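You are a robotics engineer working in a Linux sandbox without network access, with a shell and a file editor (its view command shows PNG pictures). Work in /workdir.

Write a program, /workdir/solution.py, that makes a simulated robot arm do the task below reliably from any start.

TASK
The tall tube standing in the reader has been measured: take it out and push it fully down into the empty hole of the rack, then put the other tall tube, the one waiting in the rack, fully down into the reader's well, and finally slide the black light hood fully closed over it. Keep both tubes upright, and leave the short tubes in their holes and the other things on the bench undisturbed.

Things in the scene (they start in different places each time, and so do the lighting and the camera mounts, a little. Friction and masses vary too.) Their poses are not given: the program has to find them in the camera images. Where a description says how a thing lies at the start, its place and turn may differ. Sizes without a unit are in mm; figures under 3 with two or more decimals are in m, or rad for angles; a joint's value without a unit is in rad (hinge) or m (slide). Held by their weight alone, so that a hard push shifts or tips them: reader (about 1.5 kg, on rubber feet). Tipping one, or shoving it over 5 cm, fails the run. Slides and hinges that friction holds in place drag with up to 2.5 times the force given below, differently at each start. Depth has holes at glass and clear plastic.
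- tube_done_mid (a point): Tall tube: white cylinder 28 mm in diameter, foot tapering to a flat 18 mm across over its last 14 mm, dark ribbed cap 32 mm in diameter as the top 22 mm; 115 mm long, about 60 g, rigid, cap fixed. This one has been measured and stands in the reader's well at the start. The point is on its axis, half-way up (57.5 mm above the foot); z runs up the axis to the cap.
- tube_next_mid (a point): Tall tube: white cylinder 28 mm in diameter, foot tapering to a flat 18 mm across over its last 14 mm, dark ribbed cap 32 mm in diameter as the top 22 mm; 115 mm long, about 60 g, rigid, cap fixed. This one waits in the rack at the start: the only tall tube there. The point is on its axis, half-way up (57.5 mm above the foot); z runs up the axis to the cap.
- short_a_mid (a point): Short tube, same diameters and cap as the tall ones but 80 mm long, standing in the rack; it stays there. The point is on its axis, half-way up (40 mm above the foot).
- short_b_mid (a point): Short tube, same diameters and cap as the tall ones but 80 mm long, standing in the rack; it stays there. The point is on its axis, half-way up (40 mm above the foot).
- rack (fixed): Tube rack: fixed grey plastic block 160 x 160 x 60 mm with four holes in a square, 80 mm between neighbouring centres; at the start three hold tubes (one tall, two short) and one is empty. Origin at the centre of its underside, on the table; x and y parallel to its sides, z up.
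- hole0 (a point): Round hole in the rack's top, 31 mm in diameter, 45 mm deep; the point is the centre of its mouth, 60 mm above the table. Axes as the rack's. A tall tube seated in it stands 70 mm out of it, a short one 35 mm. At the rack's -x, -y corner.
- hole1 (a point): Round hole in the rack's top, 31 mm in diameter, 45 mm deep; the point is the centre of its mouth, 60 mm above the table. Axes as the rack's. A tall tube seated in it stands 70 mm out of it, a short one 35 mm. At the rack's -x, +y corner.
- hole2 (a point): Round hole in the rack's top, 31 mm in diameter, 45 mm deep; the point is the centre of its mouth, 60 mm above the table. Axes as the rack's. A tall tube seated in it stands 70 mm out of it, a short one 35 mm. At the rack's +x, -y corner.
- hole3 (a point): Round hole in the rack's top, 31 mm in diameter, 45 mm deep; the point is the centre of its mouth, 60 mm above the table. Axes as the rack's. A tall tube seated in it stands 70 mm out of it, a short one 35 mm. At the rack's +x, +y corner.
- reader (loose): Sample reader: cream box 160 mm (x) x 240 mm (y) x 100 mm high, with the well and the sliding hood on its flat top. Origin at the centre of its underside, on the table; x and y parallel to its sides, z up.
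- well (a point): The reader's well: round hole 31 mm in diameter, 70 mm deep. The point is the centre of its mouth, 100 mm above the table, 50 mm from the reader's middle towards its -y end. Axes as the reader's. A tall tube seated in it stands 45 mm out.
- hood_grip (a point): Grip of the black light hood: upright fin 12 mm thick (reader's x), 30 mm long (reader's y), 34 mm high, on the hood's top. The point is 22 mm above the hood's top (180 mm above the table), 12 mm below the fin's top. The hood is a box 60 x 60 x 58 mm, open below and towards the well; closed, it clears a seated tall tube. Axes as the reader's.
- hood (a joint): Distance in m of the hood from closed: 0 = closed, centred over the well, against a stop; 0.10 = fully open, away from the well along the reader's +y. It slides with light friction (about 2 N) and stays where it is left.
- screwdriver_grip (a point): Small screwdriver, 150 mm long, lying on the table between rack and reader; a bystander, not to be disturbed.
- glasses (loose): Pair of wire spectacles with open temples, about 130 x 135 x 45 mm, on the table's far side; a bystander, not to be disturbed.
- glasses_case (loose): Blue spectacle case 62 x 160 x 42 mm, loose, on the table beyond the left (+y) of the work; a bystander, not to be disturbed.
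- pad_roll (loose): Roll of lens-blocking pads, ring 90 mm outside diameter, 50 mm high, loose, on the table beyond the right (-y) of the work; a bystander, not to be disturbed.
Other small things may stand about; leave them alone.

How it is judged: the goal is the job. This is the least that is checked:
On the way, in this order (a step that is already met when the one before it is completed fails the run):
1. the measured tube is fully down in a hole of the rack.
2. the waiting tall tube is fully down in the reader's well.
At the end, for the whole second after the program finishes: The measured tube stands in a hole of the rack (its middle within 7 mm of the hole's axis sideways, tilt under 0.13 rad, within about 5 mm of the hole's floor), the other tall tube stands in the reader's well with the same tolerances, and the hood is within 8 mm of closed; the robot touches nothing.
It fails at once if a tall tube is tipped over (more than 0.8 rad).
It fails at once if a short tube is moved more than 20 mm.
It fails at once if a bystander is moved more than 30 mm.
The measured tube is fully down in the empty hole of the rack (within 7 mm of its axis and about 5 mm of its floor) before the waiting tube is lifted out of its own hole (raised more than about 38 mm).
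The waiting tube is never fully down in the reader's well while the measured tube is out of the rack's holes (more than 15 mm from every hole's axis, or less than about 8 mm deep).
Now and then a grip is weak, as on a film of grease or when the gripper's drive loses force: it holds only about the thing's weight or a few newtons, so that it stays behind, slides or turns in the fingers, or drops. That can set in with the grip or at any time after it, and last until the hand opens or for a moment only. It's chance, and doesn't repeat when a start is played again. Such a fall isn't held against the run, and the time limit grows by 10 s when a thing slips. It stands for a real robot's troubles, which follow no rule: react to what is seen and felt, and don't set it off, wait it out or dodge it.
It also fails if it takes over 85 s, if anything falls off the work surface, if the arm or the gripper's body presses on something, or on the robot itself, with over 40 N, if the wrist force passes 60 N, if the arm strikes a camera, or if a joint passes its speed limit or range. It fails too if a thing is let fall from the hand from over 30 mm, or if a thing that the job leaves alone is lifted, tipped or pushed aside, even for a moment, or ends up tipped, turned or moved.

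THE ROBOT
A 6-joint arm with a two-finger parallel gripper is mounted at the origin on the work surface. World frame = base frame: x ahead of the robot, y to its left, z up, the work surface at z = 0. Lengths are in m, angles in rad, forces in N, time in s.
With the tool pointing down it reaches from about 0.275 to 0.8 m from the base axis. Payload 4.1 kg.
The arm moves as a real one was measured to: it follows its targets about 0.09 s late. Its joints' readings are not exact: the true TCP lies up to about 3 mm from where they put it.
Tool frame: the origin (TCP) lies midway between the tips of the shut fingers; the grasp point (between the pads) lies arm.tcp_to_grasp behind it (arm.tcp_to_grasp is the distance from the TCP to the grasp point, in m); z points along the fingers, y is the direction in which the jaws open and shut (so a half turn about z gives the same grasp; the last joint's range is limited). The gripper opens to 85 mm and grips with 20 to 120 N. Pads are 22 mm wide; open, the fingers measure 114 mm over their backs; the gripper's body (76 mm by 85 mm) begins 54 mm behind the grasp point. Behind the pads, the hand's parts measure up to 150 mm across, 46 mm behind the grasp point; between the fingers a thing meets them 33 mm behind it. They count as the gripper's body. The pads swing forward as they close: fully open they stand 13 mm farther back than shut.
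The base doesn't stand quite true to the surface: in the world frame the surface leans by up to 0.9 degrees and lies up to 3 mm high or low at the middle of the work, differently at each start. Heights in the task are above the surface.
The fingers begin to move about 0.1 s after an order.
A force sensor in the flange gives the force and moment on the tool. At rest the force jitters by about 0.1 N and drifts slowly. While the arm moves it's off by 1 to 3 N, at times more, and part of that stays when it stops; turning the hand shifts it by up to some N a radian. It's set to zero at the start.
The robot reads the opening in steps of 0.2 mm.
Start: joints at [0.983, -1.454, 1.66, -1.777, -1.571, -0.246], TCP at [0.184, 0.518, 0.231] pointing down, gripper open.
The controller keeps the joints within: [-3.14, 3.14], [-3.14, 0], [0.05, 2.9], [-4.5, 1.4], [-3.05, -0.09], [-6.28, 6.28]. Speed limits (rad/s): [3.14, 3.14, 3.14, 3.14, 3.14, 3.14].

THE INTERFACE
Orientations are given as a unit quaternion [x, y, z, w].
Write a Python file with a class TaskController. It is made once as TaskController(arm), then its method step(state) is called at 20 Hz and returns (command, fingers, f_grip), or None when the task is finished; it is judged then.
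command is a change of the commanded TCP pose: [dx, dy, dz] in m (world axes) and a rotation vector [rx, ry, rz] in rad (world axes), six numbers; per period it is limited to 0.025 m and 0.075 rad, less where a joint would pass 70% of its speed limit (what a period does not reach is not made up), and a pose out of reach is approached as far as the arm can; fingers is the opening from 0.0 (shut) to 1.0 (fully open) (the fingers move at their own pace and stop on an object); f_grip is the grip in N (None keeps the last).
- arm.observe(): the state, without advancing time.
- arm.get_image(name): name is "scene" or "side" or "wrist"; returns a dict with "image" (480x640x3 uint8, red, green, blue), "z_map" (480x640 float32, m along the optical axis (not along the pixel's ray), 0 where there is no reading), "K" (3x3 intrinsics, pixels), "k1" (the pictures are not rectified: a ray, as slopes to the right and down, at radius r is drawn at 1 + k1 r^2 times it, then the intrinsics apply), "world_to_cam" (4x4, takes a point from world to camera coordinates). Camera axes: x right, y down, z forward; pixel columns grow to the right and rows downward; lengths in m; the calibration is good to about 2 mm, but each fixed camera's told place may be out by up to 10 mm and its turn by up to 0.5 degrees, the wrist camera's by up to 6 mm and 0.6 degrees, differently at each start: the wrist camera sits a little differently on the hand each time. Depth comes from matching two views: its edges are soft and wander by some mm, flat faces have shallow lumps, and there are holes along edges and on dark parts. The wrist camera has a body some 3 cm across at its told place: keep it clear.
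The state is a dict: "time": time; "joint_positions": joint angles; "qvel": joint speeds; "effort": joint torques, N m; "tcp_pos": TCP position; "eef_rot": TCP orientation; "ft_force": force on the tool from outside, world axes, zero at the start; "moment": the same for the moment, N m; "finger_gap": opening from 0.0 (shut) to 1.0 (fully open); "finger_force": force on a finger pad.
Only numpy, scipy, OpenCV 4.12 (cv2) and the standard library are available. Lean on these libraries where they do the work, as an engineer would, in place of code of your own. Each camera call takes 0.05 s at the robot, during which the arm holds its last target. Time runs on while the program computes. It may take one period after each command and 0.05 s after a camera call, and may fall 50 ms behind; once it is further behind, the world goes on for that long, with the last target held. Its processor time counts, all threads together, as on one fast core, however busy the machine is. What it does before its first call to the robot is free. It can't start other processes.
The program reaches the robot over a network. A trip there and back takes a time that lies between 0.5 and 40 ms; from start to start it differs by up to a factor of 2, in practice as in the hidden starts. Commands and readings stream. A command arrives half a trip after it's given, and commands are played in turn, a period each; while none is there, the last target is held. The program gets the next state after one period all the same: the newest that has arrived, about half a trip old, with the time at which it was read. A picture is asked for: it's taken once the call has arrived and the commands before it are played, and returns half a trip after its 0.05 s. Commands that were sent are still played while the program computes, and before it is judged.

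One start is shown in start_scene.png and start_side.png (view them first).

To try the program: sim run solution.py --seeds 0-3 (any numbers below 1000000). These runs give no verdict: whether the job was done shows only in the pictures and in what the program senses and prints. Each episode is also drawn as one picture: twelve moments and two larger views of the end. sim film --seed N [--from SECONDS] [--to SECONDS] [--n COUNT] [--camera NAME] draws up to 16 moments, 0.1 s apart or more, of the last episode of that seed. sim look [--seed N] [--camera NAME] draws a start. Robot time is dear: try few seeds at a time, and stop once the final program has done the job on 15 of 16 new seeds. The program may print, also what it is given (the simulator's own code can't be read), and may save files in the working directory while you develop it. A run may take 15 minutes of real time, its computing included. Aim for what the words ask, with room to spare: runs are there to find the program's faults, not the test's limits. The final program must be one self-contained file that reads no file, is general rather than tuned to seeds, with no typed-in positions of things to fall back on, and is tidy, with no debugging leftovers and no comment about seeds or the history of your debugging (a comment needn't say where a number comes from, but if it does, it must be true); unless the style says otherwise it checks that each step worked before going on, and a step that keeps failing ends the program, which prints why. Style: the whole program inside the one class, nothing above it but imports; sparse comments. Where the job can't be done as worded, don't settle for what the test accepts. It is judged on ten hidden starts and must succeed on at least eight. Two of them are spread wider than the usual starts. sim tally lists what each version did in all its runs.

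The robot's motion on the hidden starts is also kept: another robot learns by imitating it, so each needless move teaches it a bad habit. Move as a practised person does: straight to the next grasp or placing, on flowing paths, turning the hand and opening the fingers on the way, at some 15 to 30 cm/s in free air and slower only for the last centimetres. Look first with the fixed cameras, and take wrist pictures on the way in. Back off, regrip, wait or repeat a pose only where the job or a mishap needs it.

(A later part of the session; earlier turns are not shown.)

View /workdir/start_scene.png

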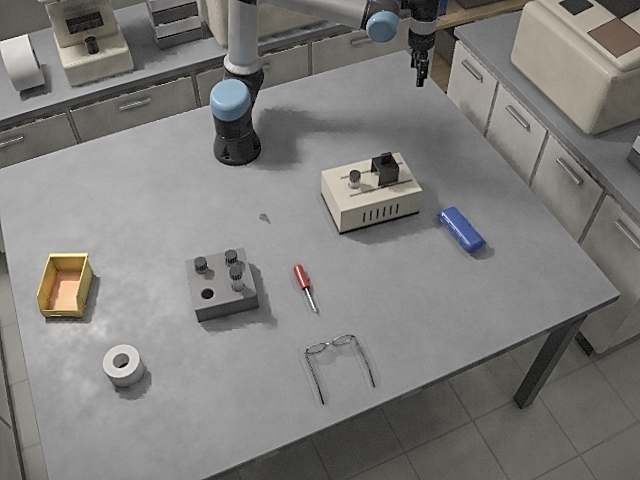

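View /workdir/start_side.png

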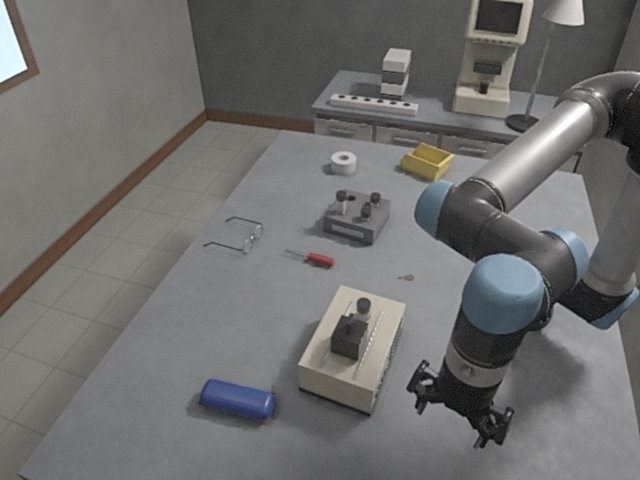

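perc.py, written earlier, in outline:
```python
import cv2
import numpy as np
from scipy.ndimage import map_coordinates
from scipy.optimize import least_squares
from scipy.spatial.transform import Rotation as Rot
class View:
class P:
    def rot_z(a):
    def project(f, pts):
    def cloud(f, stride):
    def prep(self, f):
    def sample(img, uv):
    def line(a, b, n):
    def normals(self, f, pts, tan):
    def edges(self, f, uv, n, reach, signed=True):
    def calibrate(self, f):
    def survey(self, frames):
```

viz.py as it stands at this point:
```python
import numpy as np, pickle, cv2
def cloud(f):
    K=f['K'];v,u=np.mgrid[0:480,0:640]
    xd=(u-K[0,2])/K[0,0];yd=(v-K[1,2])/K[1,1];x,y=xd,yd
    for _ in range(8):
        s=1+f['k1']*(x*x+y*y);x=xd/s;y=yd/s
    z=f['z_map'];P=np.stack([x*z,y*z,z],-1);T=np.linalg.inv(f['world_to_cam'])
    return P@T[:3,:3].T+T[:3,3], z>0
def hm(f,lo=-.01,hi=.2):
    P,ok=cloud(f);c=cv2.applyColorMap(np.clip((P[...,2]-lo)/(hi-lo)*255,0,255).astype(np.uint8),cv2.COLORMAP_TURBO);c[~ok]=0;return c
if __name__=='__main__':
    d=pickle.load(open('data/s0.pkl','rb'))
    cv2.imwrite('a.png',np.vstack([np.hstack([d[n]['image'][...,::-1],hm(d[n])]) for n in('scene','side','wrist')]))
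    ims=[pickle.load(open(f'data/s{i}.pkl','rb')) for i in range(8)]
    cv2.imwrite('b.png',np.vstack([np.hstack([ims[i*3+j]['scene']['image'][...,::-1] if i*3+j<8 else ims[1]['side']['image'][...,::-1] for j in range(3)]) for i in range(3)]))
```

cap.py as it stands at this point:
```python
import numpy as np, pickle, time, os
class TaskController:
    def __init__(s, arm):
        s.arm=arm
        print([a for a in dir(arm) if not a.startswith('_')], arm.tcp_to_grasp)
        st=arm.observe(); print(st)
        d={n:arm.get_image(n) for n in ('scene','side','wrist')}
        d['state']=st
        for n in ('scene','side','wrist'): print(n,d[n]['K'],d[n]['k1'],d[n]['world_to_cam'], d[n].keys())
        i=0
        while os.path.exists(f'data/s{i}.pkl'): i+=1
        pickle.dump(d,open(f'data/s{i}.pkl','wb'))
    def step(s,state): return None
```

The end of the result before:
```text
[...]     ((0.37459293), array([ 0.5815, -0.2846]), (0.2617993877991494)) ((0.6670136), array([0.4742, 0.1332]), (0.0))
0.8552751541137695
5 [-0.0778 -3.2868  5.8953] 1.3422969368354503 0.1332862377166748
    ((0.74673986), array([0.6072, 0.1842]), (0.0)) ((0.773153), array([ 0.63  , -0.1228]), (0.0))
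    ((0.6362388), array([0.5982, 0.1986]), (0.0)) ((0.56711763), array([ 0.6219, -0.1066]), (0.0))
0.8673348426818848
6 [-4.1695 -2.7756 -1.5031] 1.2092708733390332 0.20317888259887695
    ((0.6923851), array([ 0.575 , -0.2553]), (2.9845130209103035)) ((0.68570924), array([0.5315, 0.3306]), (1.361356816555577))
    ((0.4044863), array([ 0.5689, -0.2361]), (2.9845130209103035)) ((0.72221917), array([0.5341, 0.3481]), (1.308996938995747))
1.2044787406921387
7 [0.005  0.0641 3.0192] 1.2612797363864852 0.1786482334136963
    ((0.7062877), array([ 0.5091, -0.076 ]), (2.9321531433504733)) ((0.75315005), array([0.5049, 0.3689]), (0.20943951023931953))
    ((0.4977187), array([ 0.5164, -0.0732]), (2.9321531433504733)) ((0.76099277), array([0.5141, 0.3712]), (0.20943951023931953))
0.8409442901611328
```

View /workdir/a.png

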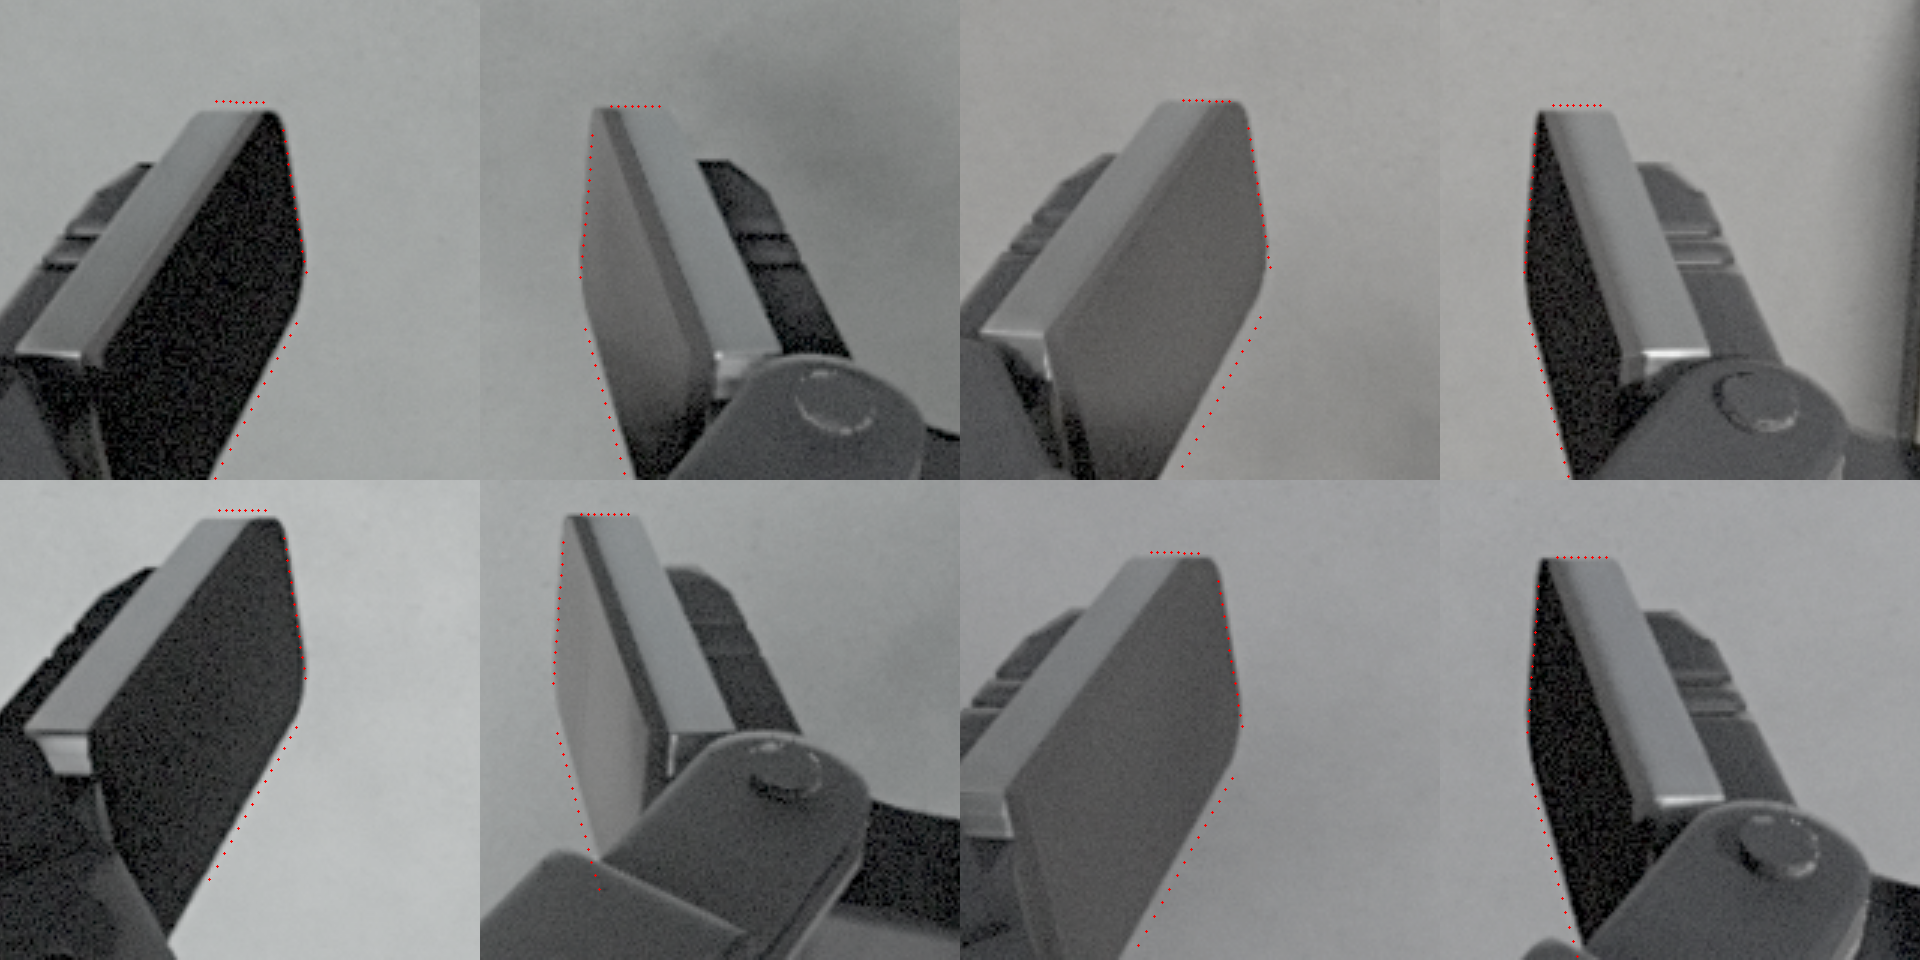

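```bash
cd /workdir; cat > t3.py <<'E'
from perc import *
import pickle,time
np.set_printoptions(precision=2,suppress=True,linewidth=170)
p=P();D=[]
def model(sh):
    w,dy,dz=sh*1e-3;parts=[]
    for s in (-1, 1):
        y, z = 0.0425 * s, -0.013
        for a, b, n in (((w, y + 0.005 * s, z), (w, y + 0.0015 * s, z), 8), ((0.007, y, z), (-0.006, y, z), 14), ((-w, y+s*dy*.2, z - 0.004), (-w, y+s*dy, z - 0.02), 14)):
            parts.append(p.line(*((a, b) if s < 0 else (b, a)), n))
    return [np.vstack(c) for c in zip(*parts)]
for i in range(8):
    d=pickle.load(open(f'data/s{i}.pkl','rb'));f=p.prep(d['wrist']);s=d['state']
    R=Rot.from_quat(s['eef_rot']).as_matrix()
    f['pos']=R.T@(f['pos']-s['tcp_pos']);f['rot']=R.T@f['rot']
    x=p.calibrate(f);pts,tan=model(np.array([11,0,0.]))
    uv,n=p.normals(f,pts-x,tan);e,w=p.edges(f,uv,n,6);D.append((f,x,e,n,w))
def res(v,free,i=None):
    out=[]
    pts,_=model(np.array([11,0,0])+v[:3]*free)
    for k,(f,x,e,n,w) in enumerate(D):
        u=v[3+6*k:9+6*k];g=dict(f,pos=f['pos']+u[:3]*1e-3,rot=Rot.from_rotvec(np.radians(u[3:])).as_matrix()@f['rot'])
        out.append(np.r_[((p.project(g,pts)-e)*n).sum(1)*np.clip(w/10,0,1),u[:3]/3*.5,u[3:]/.3*.5])
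    return np.concatenate(out)
for free in([1,0,0],[0,1,0],[1,1,0]):
    r=least_squares(res,np.r_[0,0,0,np.concatenate([np.r_[d[1]*1e3,0,0,0] for d in D])],args=(np.array(free),),loss='soft_l1',f_scale=.5)
    print(r.x[:3],r.cost);print(r.x[3:].reshape(-1,6),r.x[3:].reshape(-1,6).mean(0));print(np.median(r.fun.reshape(8,-1),0))
E
OMP_NUM_THREADS=1 python3 t3.py
```

```text
[ -1.22 -16.95  -4.85] 10.542407712923973
[[ 2.37 -4.08  2.53 -0.49  0.13  0.22]
 [ 3.98 -1.77  0.09  0.32  0.02 -0.15]
 [-1.42 -1.86 -4.07 -0.34  0.03  0.32]
 [-1.28 -1.82  3.27 -0.14  0.11  0.09]
 [ 1.64  2.35  1.71 -0.21  0.1   0.19]
 [-0.72 -3.81  4.82 -0.33  0.13  0.13]
 [-4.2  -4.23 -2.38 -0.37 -0.1  -0.4 ]
 [-0.57  0.72  2.14 -0.    0.07  0.39]] [-0.03 -1.81  1.01 -0.2   0.06  0.1 ]
[-0.04 -0.03  0.01  0.25  0.18 -0.16 -0.25 -0.25 -0.02 -0.03 -0.   -0.02  0.02 -0.04  0.02  0.01 -0.02 -0.01 -0.    0.02  0.02  0.37 -0.06 -0.06 -0.06 -0.06 -0.   -0.06
 -0.02 -0.08  0.01 -0.01  0.04  0.01  0.03  0.02 -0.11  0.08  0.14 -0.01  0.05  0.1   0.03 -0.04  0.26  0.03 -0.04 -0.1  -0.13 -0.15 -0.03 -0.08 -0.03 -0.04 -0.14 -0.09
 -0.06 -0.04  0.08  0.05  0.02 -0.    0.01  0.07  0.07  0.09  0.08  0.08  0.03  0.08  0.03  0.06 -0.11 -0.31  0.32 -0.45  0.14  0.26]
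[  1.25   1.37 -48.81] 105.97130669649633
[[ 3.68 -1.58  3.24  0.3  -0.05  0.57]
 [ 5.01  1.08  0.84  1.2  -0.07  0.28]
 [-0.38  1.25 -3.25  0.64 -0.08  0.72]
 [-0.23  0.92  4.03  0.74  0.    0.49]
 [ 2.4   6.56  2.93  1.12 -0.01  0.84]
 [ 0.48 -1.42  5.49  0.45 -0.01  0.46]
 [-3.25 -1.45 -1.7   0.53 -0.14 -0.03]
 [ 0.22  4.52  3.2   1.21 -0.01  0.97]] [ 0.99  1.23  1.85  0.78 -0.04  0.54]
[ 0.48  0.52  0.54  0.75  0.72  0.36  0.26  0.25 -0.45 -0.44 -0.37 -0.33 -0.28 -0.34 -0.25 -0.22 -0.21 -0.2  -0.16 -0.11 -0.07  0.28  2.95  2.69  2.41  2.13  1.88  1.55
  1.26  0.9   0.66  0.33  0.05 -0.29 -0.61 -0.98 -0.19 -0.03  0.1  -0.08 -0.02  0.02 -0.07 -0.14  0.14 -0.06 -0.11 -0.16 -0.18 -0.11  0.01 -0.09  0.05  0.06  0.01  0.08
  0.11  0.15 -1.32 -1.06 -0.87 -0.66 -0.4  -0.16  0.17  0.42  0.59  0.77  0.97  1.18  1.41  1.7   0.06  0.17  0.51  1.16 -0.05  0.89]
[-1.19  0.05 18.56] 10.354759288324688
[[ 2.5  -3.98  2.61 -0.46  0.08  0.23]
 [ 4.09 -1.67  0.16  0.35 -0.02 -0.14]
 [-1.31 -1.74 -4.   -0.3  -0.01  0.33]
 [-1.16 -1.73  3.34 -0.12  0.07  0.11]
 [ 1.75  2.48  1.79 -0.17  0.05  0.21]
 [-0.59 -3.72  4.9  -0.3   0.08  0.14]
 [-4.08 -4.12 -2.31 -0.33 -0.14 -0.38]
 [-0.46  0.82  2.21  0.03  0.03  0.4 ]] [ 0.09 -1.71  1.09 -0.16  0.02  0.11]
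[-0.03 -0.02  0.02  0.26  0.19 -0.15 -0.24 -0.24 -0.04 -0.05 -0.02 -0.03  0.02 -0.05  0.02  0.01 -0.03 -0.   -0.    0.03  0.02  0.38  0.01 -0.   -0.01 -0.01  0.03 -0.04
 -0.01 -0.08  0.   -0.03  0.01 -0.03 -0.02 -0.04 -0.12  0.07  0.13 -0.02  0.04  0.09  0.02 -0.05  0.27  0.04 -0.03 -0.09 -0.12 -0.14 -0.02 -0.08 -0.01 -0.03 -0.13 -0.07
 -0.05 -0.03  0.03 -0.   -0.02 -0.04 -0.02  0.05  0.06  0.09  0.09  0.1   0.05  0.11  0.06  0.1  -0.09 -0.29  0.33 -0.4   0.07  0.29]
```

```bash
cd /workdir; cat perc.py > ex.py; cat >> ex.py <<'E'
import pickle,os
class TaskController(P):
    def __init__(s,arm):
        s.arm=arm;s.st=arm.observe();s.log=[];s.fr=[];s.fingers=1.;s.gen=s.run();s.pos=s.st['tcp_pos'].copy();s.strokes=[];s.grip=40
    def step(s,st):
        s.st=st;s.log.append((st,s.pos.copy()))
        try: next(s.gen)
        except StopIteration:
            i=0
            while os.path.exists(f'data/e{i}.pkl'): i+=1
            pickle.dump((s.log,s.fr,s.info),open(f'data/e{i}.pkl','wb'));return None
        d=np.zeros(6)
        for k in s.strokes:
            if k[1]:d+=k[0]*k[1].pop(0)
        s.strokes=[k for k in s.strokes if k[1]];s.pos+=d[:3]
        return d,s.fingers,s.grip
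    def go(s,p,dyaw=0,v=.3):
        d=np.array(p)-s.pos;n=int(np.linalg.norm(d)/v/.05+8);t=(np.arange(n)+.5)
        w=np.sin(np.pi/2*np.minimum(1,np.minimum(t,n-t)/8))**2
        s.strokes.append((np.r_[d,0,0,dyaw],list(w/w.sum())));return n
    def pic(s,tag):
        a=s.st;f=s.arm.get_image('wrist');s.fr.append((tag,f,a,s.arm.observe()))
    def wait(s,n):
        for _ in range(n):yield
    def run(s):
        s.pic('start')
        c=s.survey([s.prep(s.arm.get_image('scene'))])[0]
        _,rc,ry=s.find_box(c,(.16,.24,.1));_,kc,ky=s.find_box(c,(.16,.16,.06))
        if ry>np.pi/2: ry-=np.pi
        well=rc+s.rot_z(ry)[:2,:2]@[0,-.05];s.info=(rc,ry,kc,ky)
        x=Rot.from_quat(s.st['eef_rot']).as_matrix()[:,0]
        n=s.go([*well,.23],ry+np.pi/2-np.arctan2(x[1],x[0]))
        yield from s.wait(n-8);s.pic('rd_move')
        yield from s.wait(5);s.pic('rd_move2')
        yield from s.wait(10);s.pic('rd_rest')
        s.fingers=.65
        n=s.go([*well,.18]);yield from s.wait(n+5);s.pic('rd_low')
        n=s.go([*well,.25]);yield from s.wait(n)
        n=s.go([*kc,.25]);yield from s.wait(n-8);s.pic('rk_move')
        yield from s.wait(14);s.pic('rk_rest')
        n=s.go([*kc,.17]);yield from s.wait(n+5);s.pic('rk_low')
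E
sim run ex.py --seeds 0;sim run ex.py --seeds 4
cat > t4.py <<'E'
from viz import *
import sys
np.set_printoptions(precision=4,suppress=True,linewidth=170)
rows=[]
for e in (0,1):
    log,fr,info=pickle.load(open(f'data/e{e}.pkl','rb'))
    for t,f,a,b in fr: print(t,a['time'],b['time'],a['tcp_pos'],b['tcp_pos'],np.linalg.inv(f['world_to_cam'])[:3,3]-b['tcp_pos'])
    F=[fr[i][1] for i in(1,3,6)]
    rows+=[np.hstack([f['image'][...,::-1] for f in F]),np.hstack([hm(f) for f in F])]
for s,p in log[::2]: print(round(s['time'],3),p,(s['tcp_pos']-p)*1000,s['ft_force'].round(1),round(s['finger_gap'],3))
cv2.imwrite('a.png',np.vstack(rows))
E
python3 t4.py
```

View /workdir/a.png

```text
seed 0: ran (8.11 s, 0.28 s of it while the program computed)
  peaks (forces smoothed over 0.04 s; joint_speed as a share of its limit): {'wrist_N': 3.33, 'joint_speed': 0.22}
seed 0 drawn, picture: /workdir/pics/film_9_0.png
1 run
seed 4: ran (9.12 s, 0.12 s of it while the program computed)
  peaks (forces smoothed over 0.04 s; joint_speed as a share of its limit): {'wrist_N': 3.3, 'joint_speed': 0.2}
seed 4 drawn, picture: /workdir/pics/film_10_4.png
1 run
start 0.0 0.0583 [0.1843 0.5182 0.2313] [0.1843 0.5182 0.2313] [0.0441 0.0731 0.1421]
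rd_move 1.6083 1.675 [0.3662 0.3004 0.2304] [0.3782 0.2859 0.2302] [0.0322 0.0865 0.1423]
rd_move2 1.925 1.9917 [0.4111 0.2463 0.2301] [0.4176 0.2384 0.23  ] [0.0368 0.0809 0.1422]
rd_rest 2.4917 2.5583 [0.4231 0.2318 0.23  ] [0.423  0.2318 0.23  ] [0.0421 0.0743 0.1421]
rd_low 3.3583 3.4167 [0.423  0.2318 0.18  ] [0.423  0.2318 0.18  ] [0.0421 0.0743 0.1421]
rk_move 5.0167 5.0833 [0.4709 0.0145 0.25  ] [ 0.4749 -0.0041  0.25  ] [0.0386 0.0903 0.1422]
rk_rest 5.7833 5.85 [ 0.4898 -0.073   0.25  ] [ 0.4898 -0.073   0.25  ] [0.0421 0.0743 0.1421]
rk_low 6.75 6.8083 [ 0.4898 -0.073   0.17  ] [ 0.4898 -0.073   0.17  ] [0.0421 0.0743 0.1421]
start 0.0 0.0583 [0.1843 0.5182 0.2313] [0.1843 0.5182 0.2313] [0.0441 0.0731 0.1421]
rd_move 2.2417 2.3083 [0.5793 0.1911 0.2303] [0.594  0.1789 0.2302] [0.0282 0.085  0.1422]
rd_move2 2.5583 2.625 [0.6324 0.147  0.2301] [0.6406 0.1401 0.2299] [0.0326 0.0812 0.1423]
rd_rest 3.125 3.1917 [0.6476 0.1344 0.23  ] [0.6476 0.1344 0.23  ] [0.0382 0.0764 0.1421]
rd_low 3.9917 4.0583 [0.6476 0.1344 0.18  ] [0.6476 0.1344 0.18  ] [0.0382 0.0764 0.1421]
rk_move 6.0083 6.075 [ 0.6181 -0.1826  0.25  ] [ 0.6163 -0.2017  0.25  ] [0.0395 0.0905 0.1421]
rk_rest 6.775 6.8417 [ 0.6097 -0.2713  0.25  ] [ 0.6097 -0.2713  0.25  ] [0.0382 0.0764 0.1421]
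rk_low 7.7417 7.8083 [ 0.6097 -0.2713  0.17  ] [ 0.6097 -0.2713  0.17  ] [0.0382 0.0764 0.1421]
0.0 [0.1843 0.5182 0.2313] [0. 0. 0.] [0. 0. 0.] 1.001
0.342 [0.1854 0.5173 0.2313] [-1.0112  0.8475  0.0014] [-0.  -0.1 -0.1] 1.001
0.442 [0.1927 0.5113 0.2313] [-6.4853  5.3564  0.0124] [-1.   1.3  0.3] 1.001
0.542 [0.2086 0.4981 0.2312] [-14.5183  11.9983   0.0027] [-2.1  1.5 -0.7] 1.001
0.642 [0.2307 0.4798 0.2312] [-20.4375  17.0143   0.0351] [-0.7  0.3  0.4] 1.001
0.742 [0.2538 0.4606 0.2311] [-21.8478  18.2949   0.068 ] [-0.6  0.6 -0.1] 1.001
0.842 [0.277  0.4414 0.231 ] [-21.8888  18.3699   0.0861] [0.8 1.1 0.1] 1.001
0.942 [0.3001 0.4222 0.231 ] [-21.8719  18.367    0.0951] [ 0.5  1.8 -1.3] 1.001
1.042 [0.3233 0.403  0.2309] [-21.8302  18.4016   0.1608] [-0.1  0.9 -0.2] 1.001
1.142 [0.3465 0.3838 0.2308] [-21.8741  18.3788   0.098 ] [-0.5  1.5  0.2] 1.001
1.242 [0.3696 0.3646 0.2308] [-21.8846  18.3823   0.0917] [ 1.1 -0.1  0.5] 1.001
1.342 [0.3928 0.3455 0.2307] [-21.8938  18.3925   0.0928] [1.5 0.1 0.1] 1.001
1.442 [0.416  0.3263 0.2307] [-21.8964  18.4      0.0772] [ 2.2  0.5 -1.2] 1.001
1.542 [0.4391 0.3071 0.2306] [-21.9166  18.4007   0.0939] [ 0.2 -1.  -1.1] 1.001
1.642 [0.4623 0.2879 0.2305] [-21.9114  18.3992   0.101 ] [-0.3 -0.4  0.6] 1.001
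1.742 [0.4855 0.2687 0.2305] [-21.9141  18.4077   0.1138] [ 0.1 -0.3 -1.2] 1.001
1.842 [0.5086 0.2495 0.2304] [-21.9209  18.4079   0.1117] [1.6 0.1 0.5] 1.001
1.942 [0.5318 0.2303 0.2303] [-21.9152  18.4039   0.1243] [-0.2 -1.1  1.2] 1.001
2.042 [0.5549 0.2111 0.2303] [-21.9227  18.4066   0.1246] [ 0.1 -0.3  0.8] 1.001
2.142 [0.5781 0.1919 0.2302] [-21.9218  18.3995   0.1324] [-0.6  2.8  0.3] 1.001
2.242 [0.6013 0.1727 0.2301] [-21.9168  18.3945   0.1417] [-0.6 -0.3  0.1] 1.001
2.408 [0.6233 0.1545 0.2301] [-18.2046  15.1019  -0.0875] [-2.2  1.8 -0.8] 1.001
2.508 [0.6393 0.1413 0.23  ] [-15.3556  12.9537   0.2222] [ 0.2 -1.4  0.1] 1.001
2.675 [0.6465 0.1353 0.23  ] [-3.3671  2.5327 -0.2301] [ 0.7 -0.5  0.4] 1.001
2.775 [0.6476 0.1344 0.23  ] [-1.2705  0.9624 -0.1262] [ 0.1 -0.   0.2] 1.001
2.875 [0.6476 0.1344 0.23  ] [-0.0613 -0.0067 -0.091 ] [ 0.5 -0.2 -0. ] 1.001
2.975 [0.6476 0.1344 0.23  ] [ 0.0058 -0.0267 -0.0375] [0.5 0.4 0. ] 1.001
3.075 [0.6476 0.1344 0.23  ] [-0.0016 -0.0111 -0.0185] [0.7 0.3 0.3] 1.001
3.242 [0.6476 0.1344 0.2299] [-0.0008 -0.0001  0.1314] [0.3 0.3 0. ] 1.001
3.342 [0.6476 0.1344 0.2254] [ 0.0561 -0.0033  4.1143] [ 0.9 -0.2  1.2] 0.96
3.442 [0.6476 0.1344 0.2107] [ 0.2152  0.0078 13.4906] [ 1.9 -0.4  1.8] 0.803
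3.542 [0.6476 0.1344 0.1905] [ 0.346   0.0124 18.5741] [0.7 0.2 0.9] 0.654
3.642 [0.6476 0.1344 0.1814] [-0.1088 -0.0001  9.3173] [ 0.4  1.6 -2.4] 0.649
3.742 [0.6476 0.1344 0.18  ] [-0.2527 -0.0113  1.6121] [ 0.6 -0.  -0.4] 0.649
3.842 [0.6476 0.1344 0.18  ] [-0.1037 -0.0079 -0.078 ] [0.1 0.1 0.6] 0.649
3.942 [0.6476 0.1344 0.18  ] [-0.0171 -0.0034 -0.0492] [ 0.5 -0.   0.4] 0.649
4.108 [0.6476 0.1344 0.1802] [-0.0029 -0.0001 -0.1695] [0.2 0.  0.4] 0.649
4.208 [0.6476 0.1344 0.1853] [-0.08   -0.0034 -4.7018] [ 0.8 -0.1 -0.5] 0.649
4.308 [0.6476 0.1344 0.202 ] [ -0.24    -0.008  -15.4102] [ 0.  -0.7 -2.6] 0.649
4.408 [0.6476 0.1344 0.228 ] [ -0.2105  -0.008  -24.1907] [ 0.2 -1.1 -0.9] 0.649
4.508 [0.6476 0.1344 0.2447] [  0.1933   0.0078 -16.5397] [1.5 0.2 0.3] 0.649
4.608 [0.6476 0.1344 0.2498] [ 0.3127  0.0124 -5.3596] [ 1.  -0.1  1. ] 0.649
4.708 [0.6476 0.1342 0.25  ] [ 0.1999  0.1489 -0.2795] [ 0.8 -0.   0.1] 0.649
4.808 [0.6471 0.1296 0.25  ] [0.4309 4.168  0.0905] [0.7 0.1 0. ] 0.649
4.908 [0.6457 0.1146 0.25  ] [ 1.2035 13.646  -0.0684] [ 1.   1.5 -0.6] 0.649
5.008 [0.6434 0.0891 0.25  ] [ 2.1848 23.5208 -0.0364] [-0.1  2.1 -0.4] 0.649
5.108 [0.6406 0.0592 0.25  ] [ 2.7001 28.125  -0.0263] [ 0.3  1.3 -1.3] 0.649
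5.208 [0.6378 0.0292 0.25  ] [ 2.8047 28.5811  0.004 ] [ 1.2  0.3 -1.4] 0.649
5.308 [ 0.635  -0.0009  0.25  ] [ 2.8201 28.5351  0.0313] [0.2 0.8 0.3] 0.649
5.408 [ 0.6321 -0.0309  0.25  ] [ 2.8171 28.5177  0.0265] [ 0.1  0.2 -1.1] 0.649
5.508 [ 0.6293 -0.0609  0.25  ] [ 2.8409 28.5216  0.0687] [ 0.7  1.1 -0.5] 0.649
5.608 [ 0.6265 -0.091   0.25  ] [ 2.8193 28.5273  0.0295] [1.7 0.5 0.3] 0.649
5.708 [ 0.6237 -0.121   0.25  ] [ 2.8018 28.5477  0.0196] [0.9 0.  1.9] 0.649
5.808 [ 0.6209 -0.1511  0.25  ] [ 2.8246 28.5478  0.0296] [1.2 0.2 1.6] 0.649
5.908 [ 0.6181 -0.1811  0.25  ] [ 2.8227 28.5518  0.0297] [-0.3 -0.3 -0.4] 0.649
6.008 [ 0.6153 -0.2112  0.25  ] [ 2.8308 28.5551 -0.0015] [ 0.5 -1.3 -0.2] 0.649
6.175 [ 0.6126 -0.2398  0.25  ] [ 2.2349 23.5748 -0.1007] [ 1.   3.6 -1.1] 0.649
6.275 [ 0.6107 -0.2605  0.25  ] [ 2.0157 20.0961  0.0821] [-0.5 -0.9 -0.5] 0.649
6.375 [ 0.6098 -0.2699  0.25  ] [ 0.8988  9.6513 -0.0294] [ 0.4 -1.  -0.5] 0.649
6.475 [ 0.6097 -0.2713  0.25  ] [ 0.0905  1.8078 -0.1483] [ 0.  -1.3 -0.7] 0.649
6.575 [ 0.6097 -0.2713  0.25  ] [-0.0437 -0.0524 -0.1047] [ 0.7  0.4 -0.1] 0.649
6.675 [ 0.6097 -0.2713  0.25  ] [-0.0256 -0.0532 -0.0383] [0.5 0.1 0.3] 0.649
6.775 [ 0.6097 -0.2713  0.25  ] [-0.0116 -0.015  -0.01  ] [0.4 0.4 0.1] 0.649
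6.942 [ 0.6097 -0.2713  0.2485] [-0.0004 -0.0078  1.4053] [0.5 0.4 0.7] 0.649
7.042 [ 0.6097 -0.2713  0.2387] [ 0.09   -0.0588  8.9069] [0.5 0.1 1.5] 0.649
7.142 [ 0.6097 -0.2713  0.2172] [ 0.2564 -0.1777 20.001 ] [ 1.  -0.4  1.3] 0.649
7.242 [ 0.6097 -0.2713  0.1906] [ 0.3356 -0.2247 24.7858] [-0.  -0.4  0.9] 0.649
7.342 [ 0.6097 -0.2713  0.175 ] [-0.027   0.0209 15.4824] [ 1.3  0.3 -0.4] 0.649
7.442 [ 0.6097 -0.2713  0.1702] [-0.2375  0.1562  5.0016] [-0.2 -0.  -1.4] 0.649
7.542 [ 0.6097 -0.2713  0.17  ] [-0.1538  0.0963  0.2873] [ 0.6 -0.1 -0.1] 0.649
7.642 [ 0.6097 -0.2713  0.17  ] [-0.0407  0.0251 -0.0998] [0.2 0.4 0.3] 0.649
7.742 [ 0.6097 -0.2713  0.17  ] [-0.0081  0.0018 -0.0305] [ 0.5 -0.2 -0. ] 0.649
```

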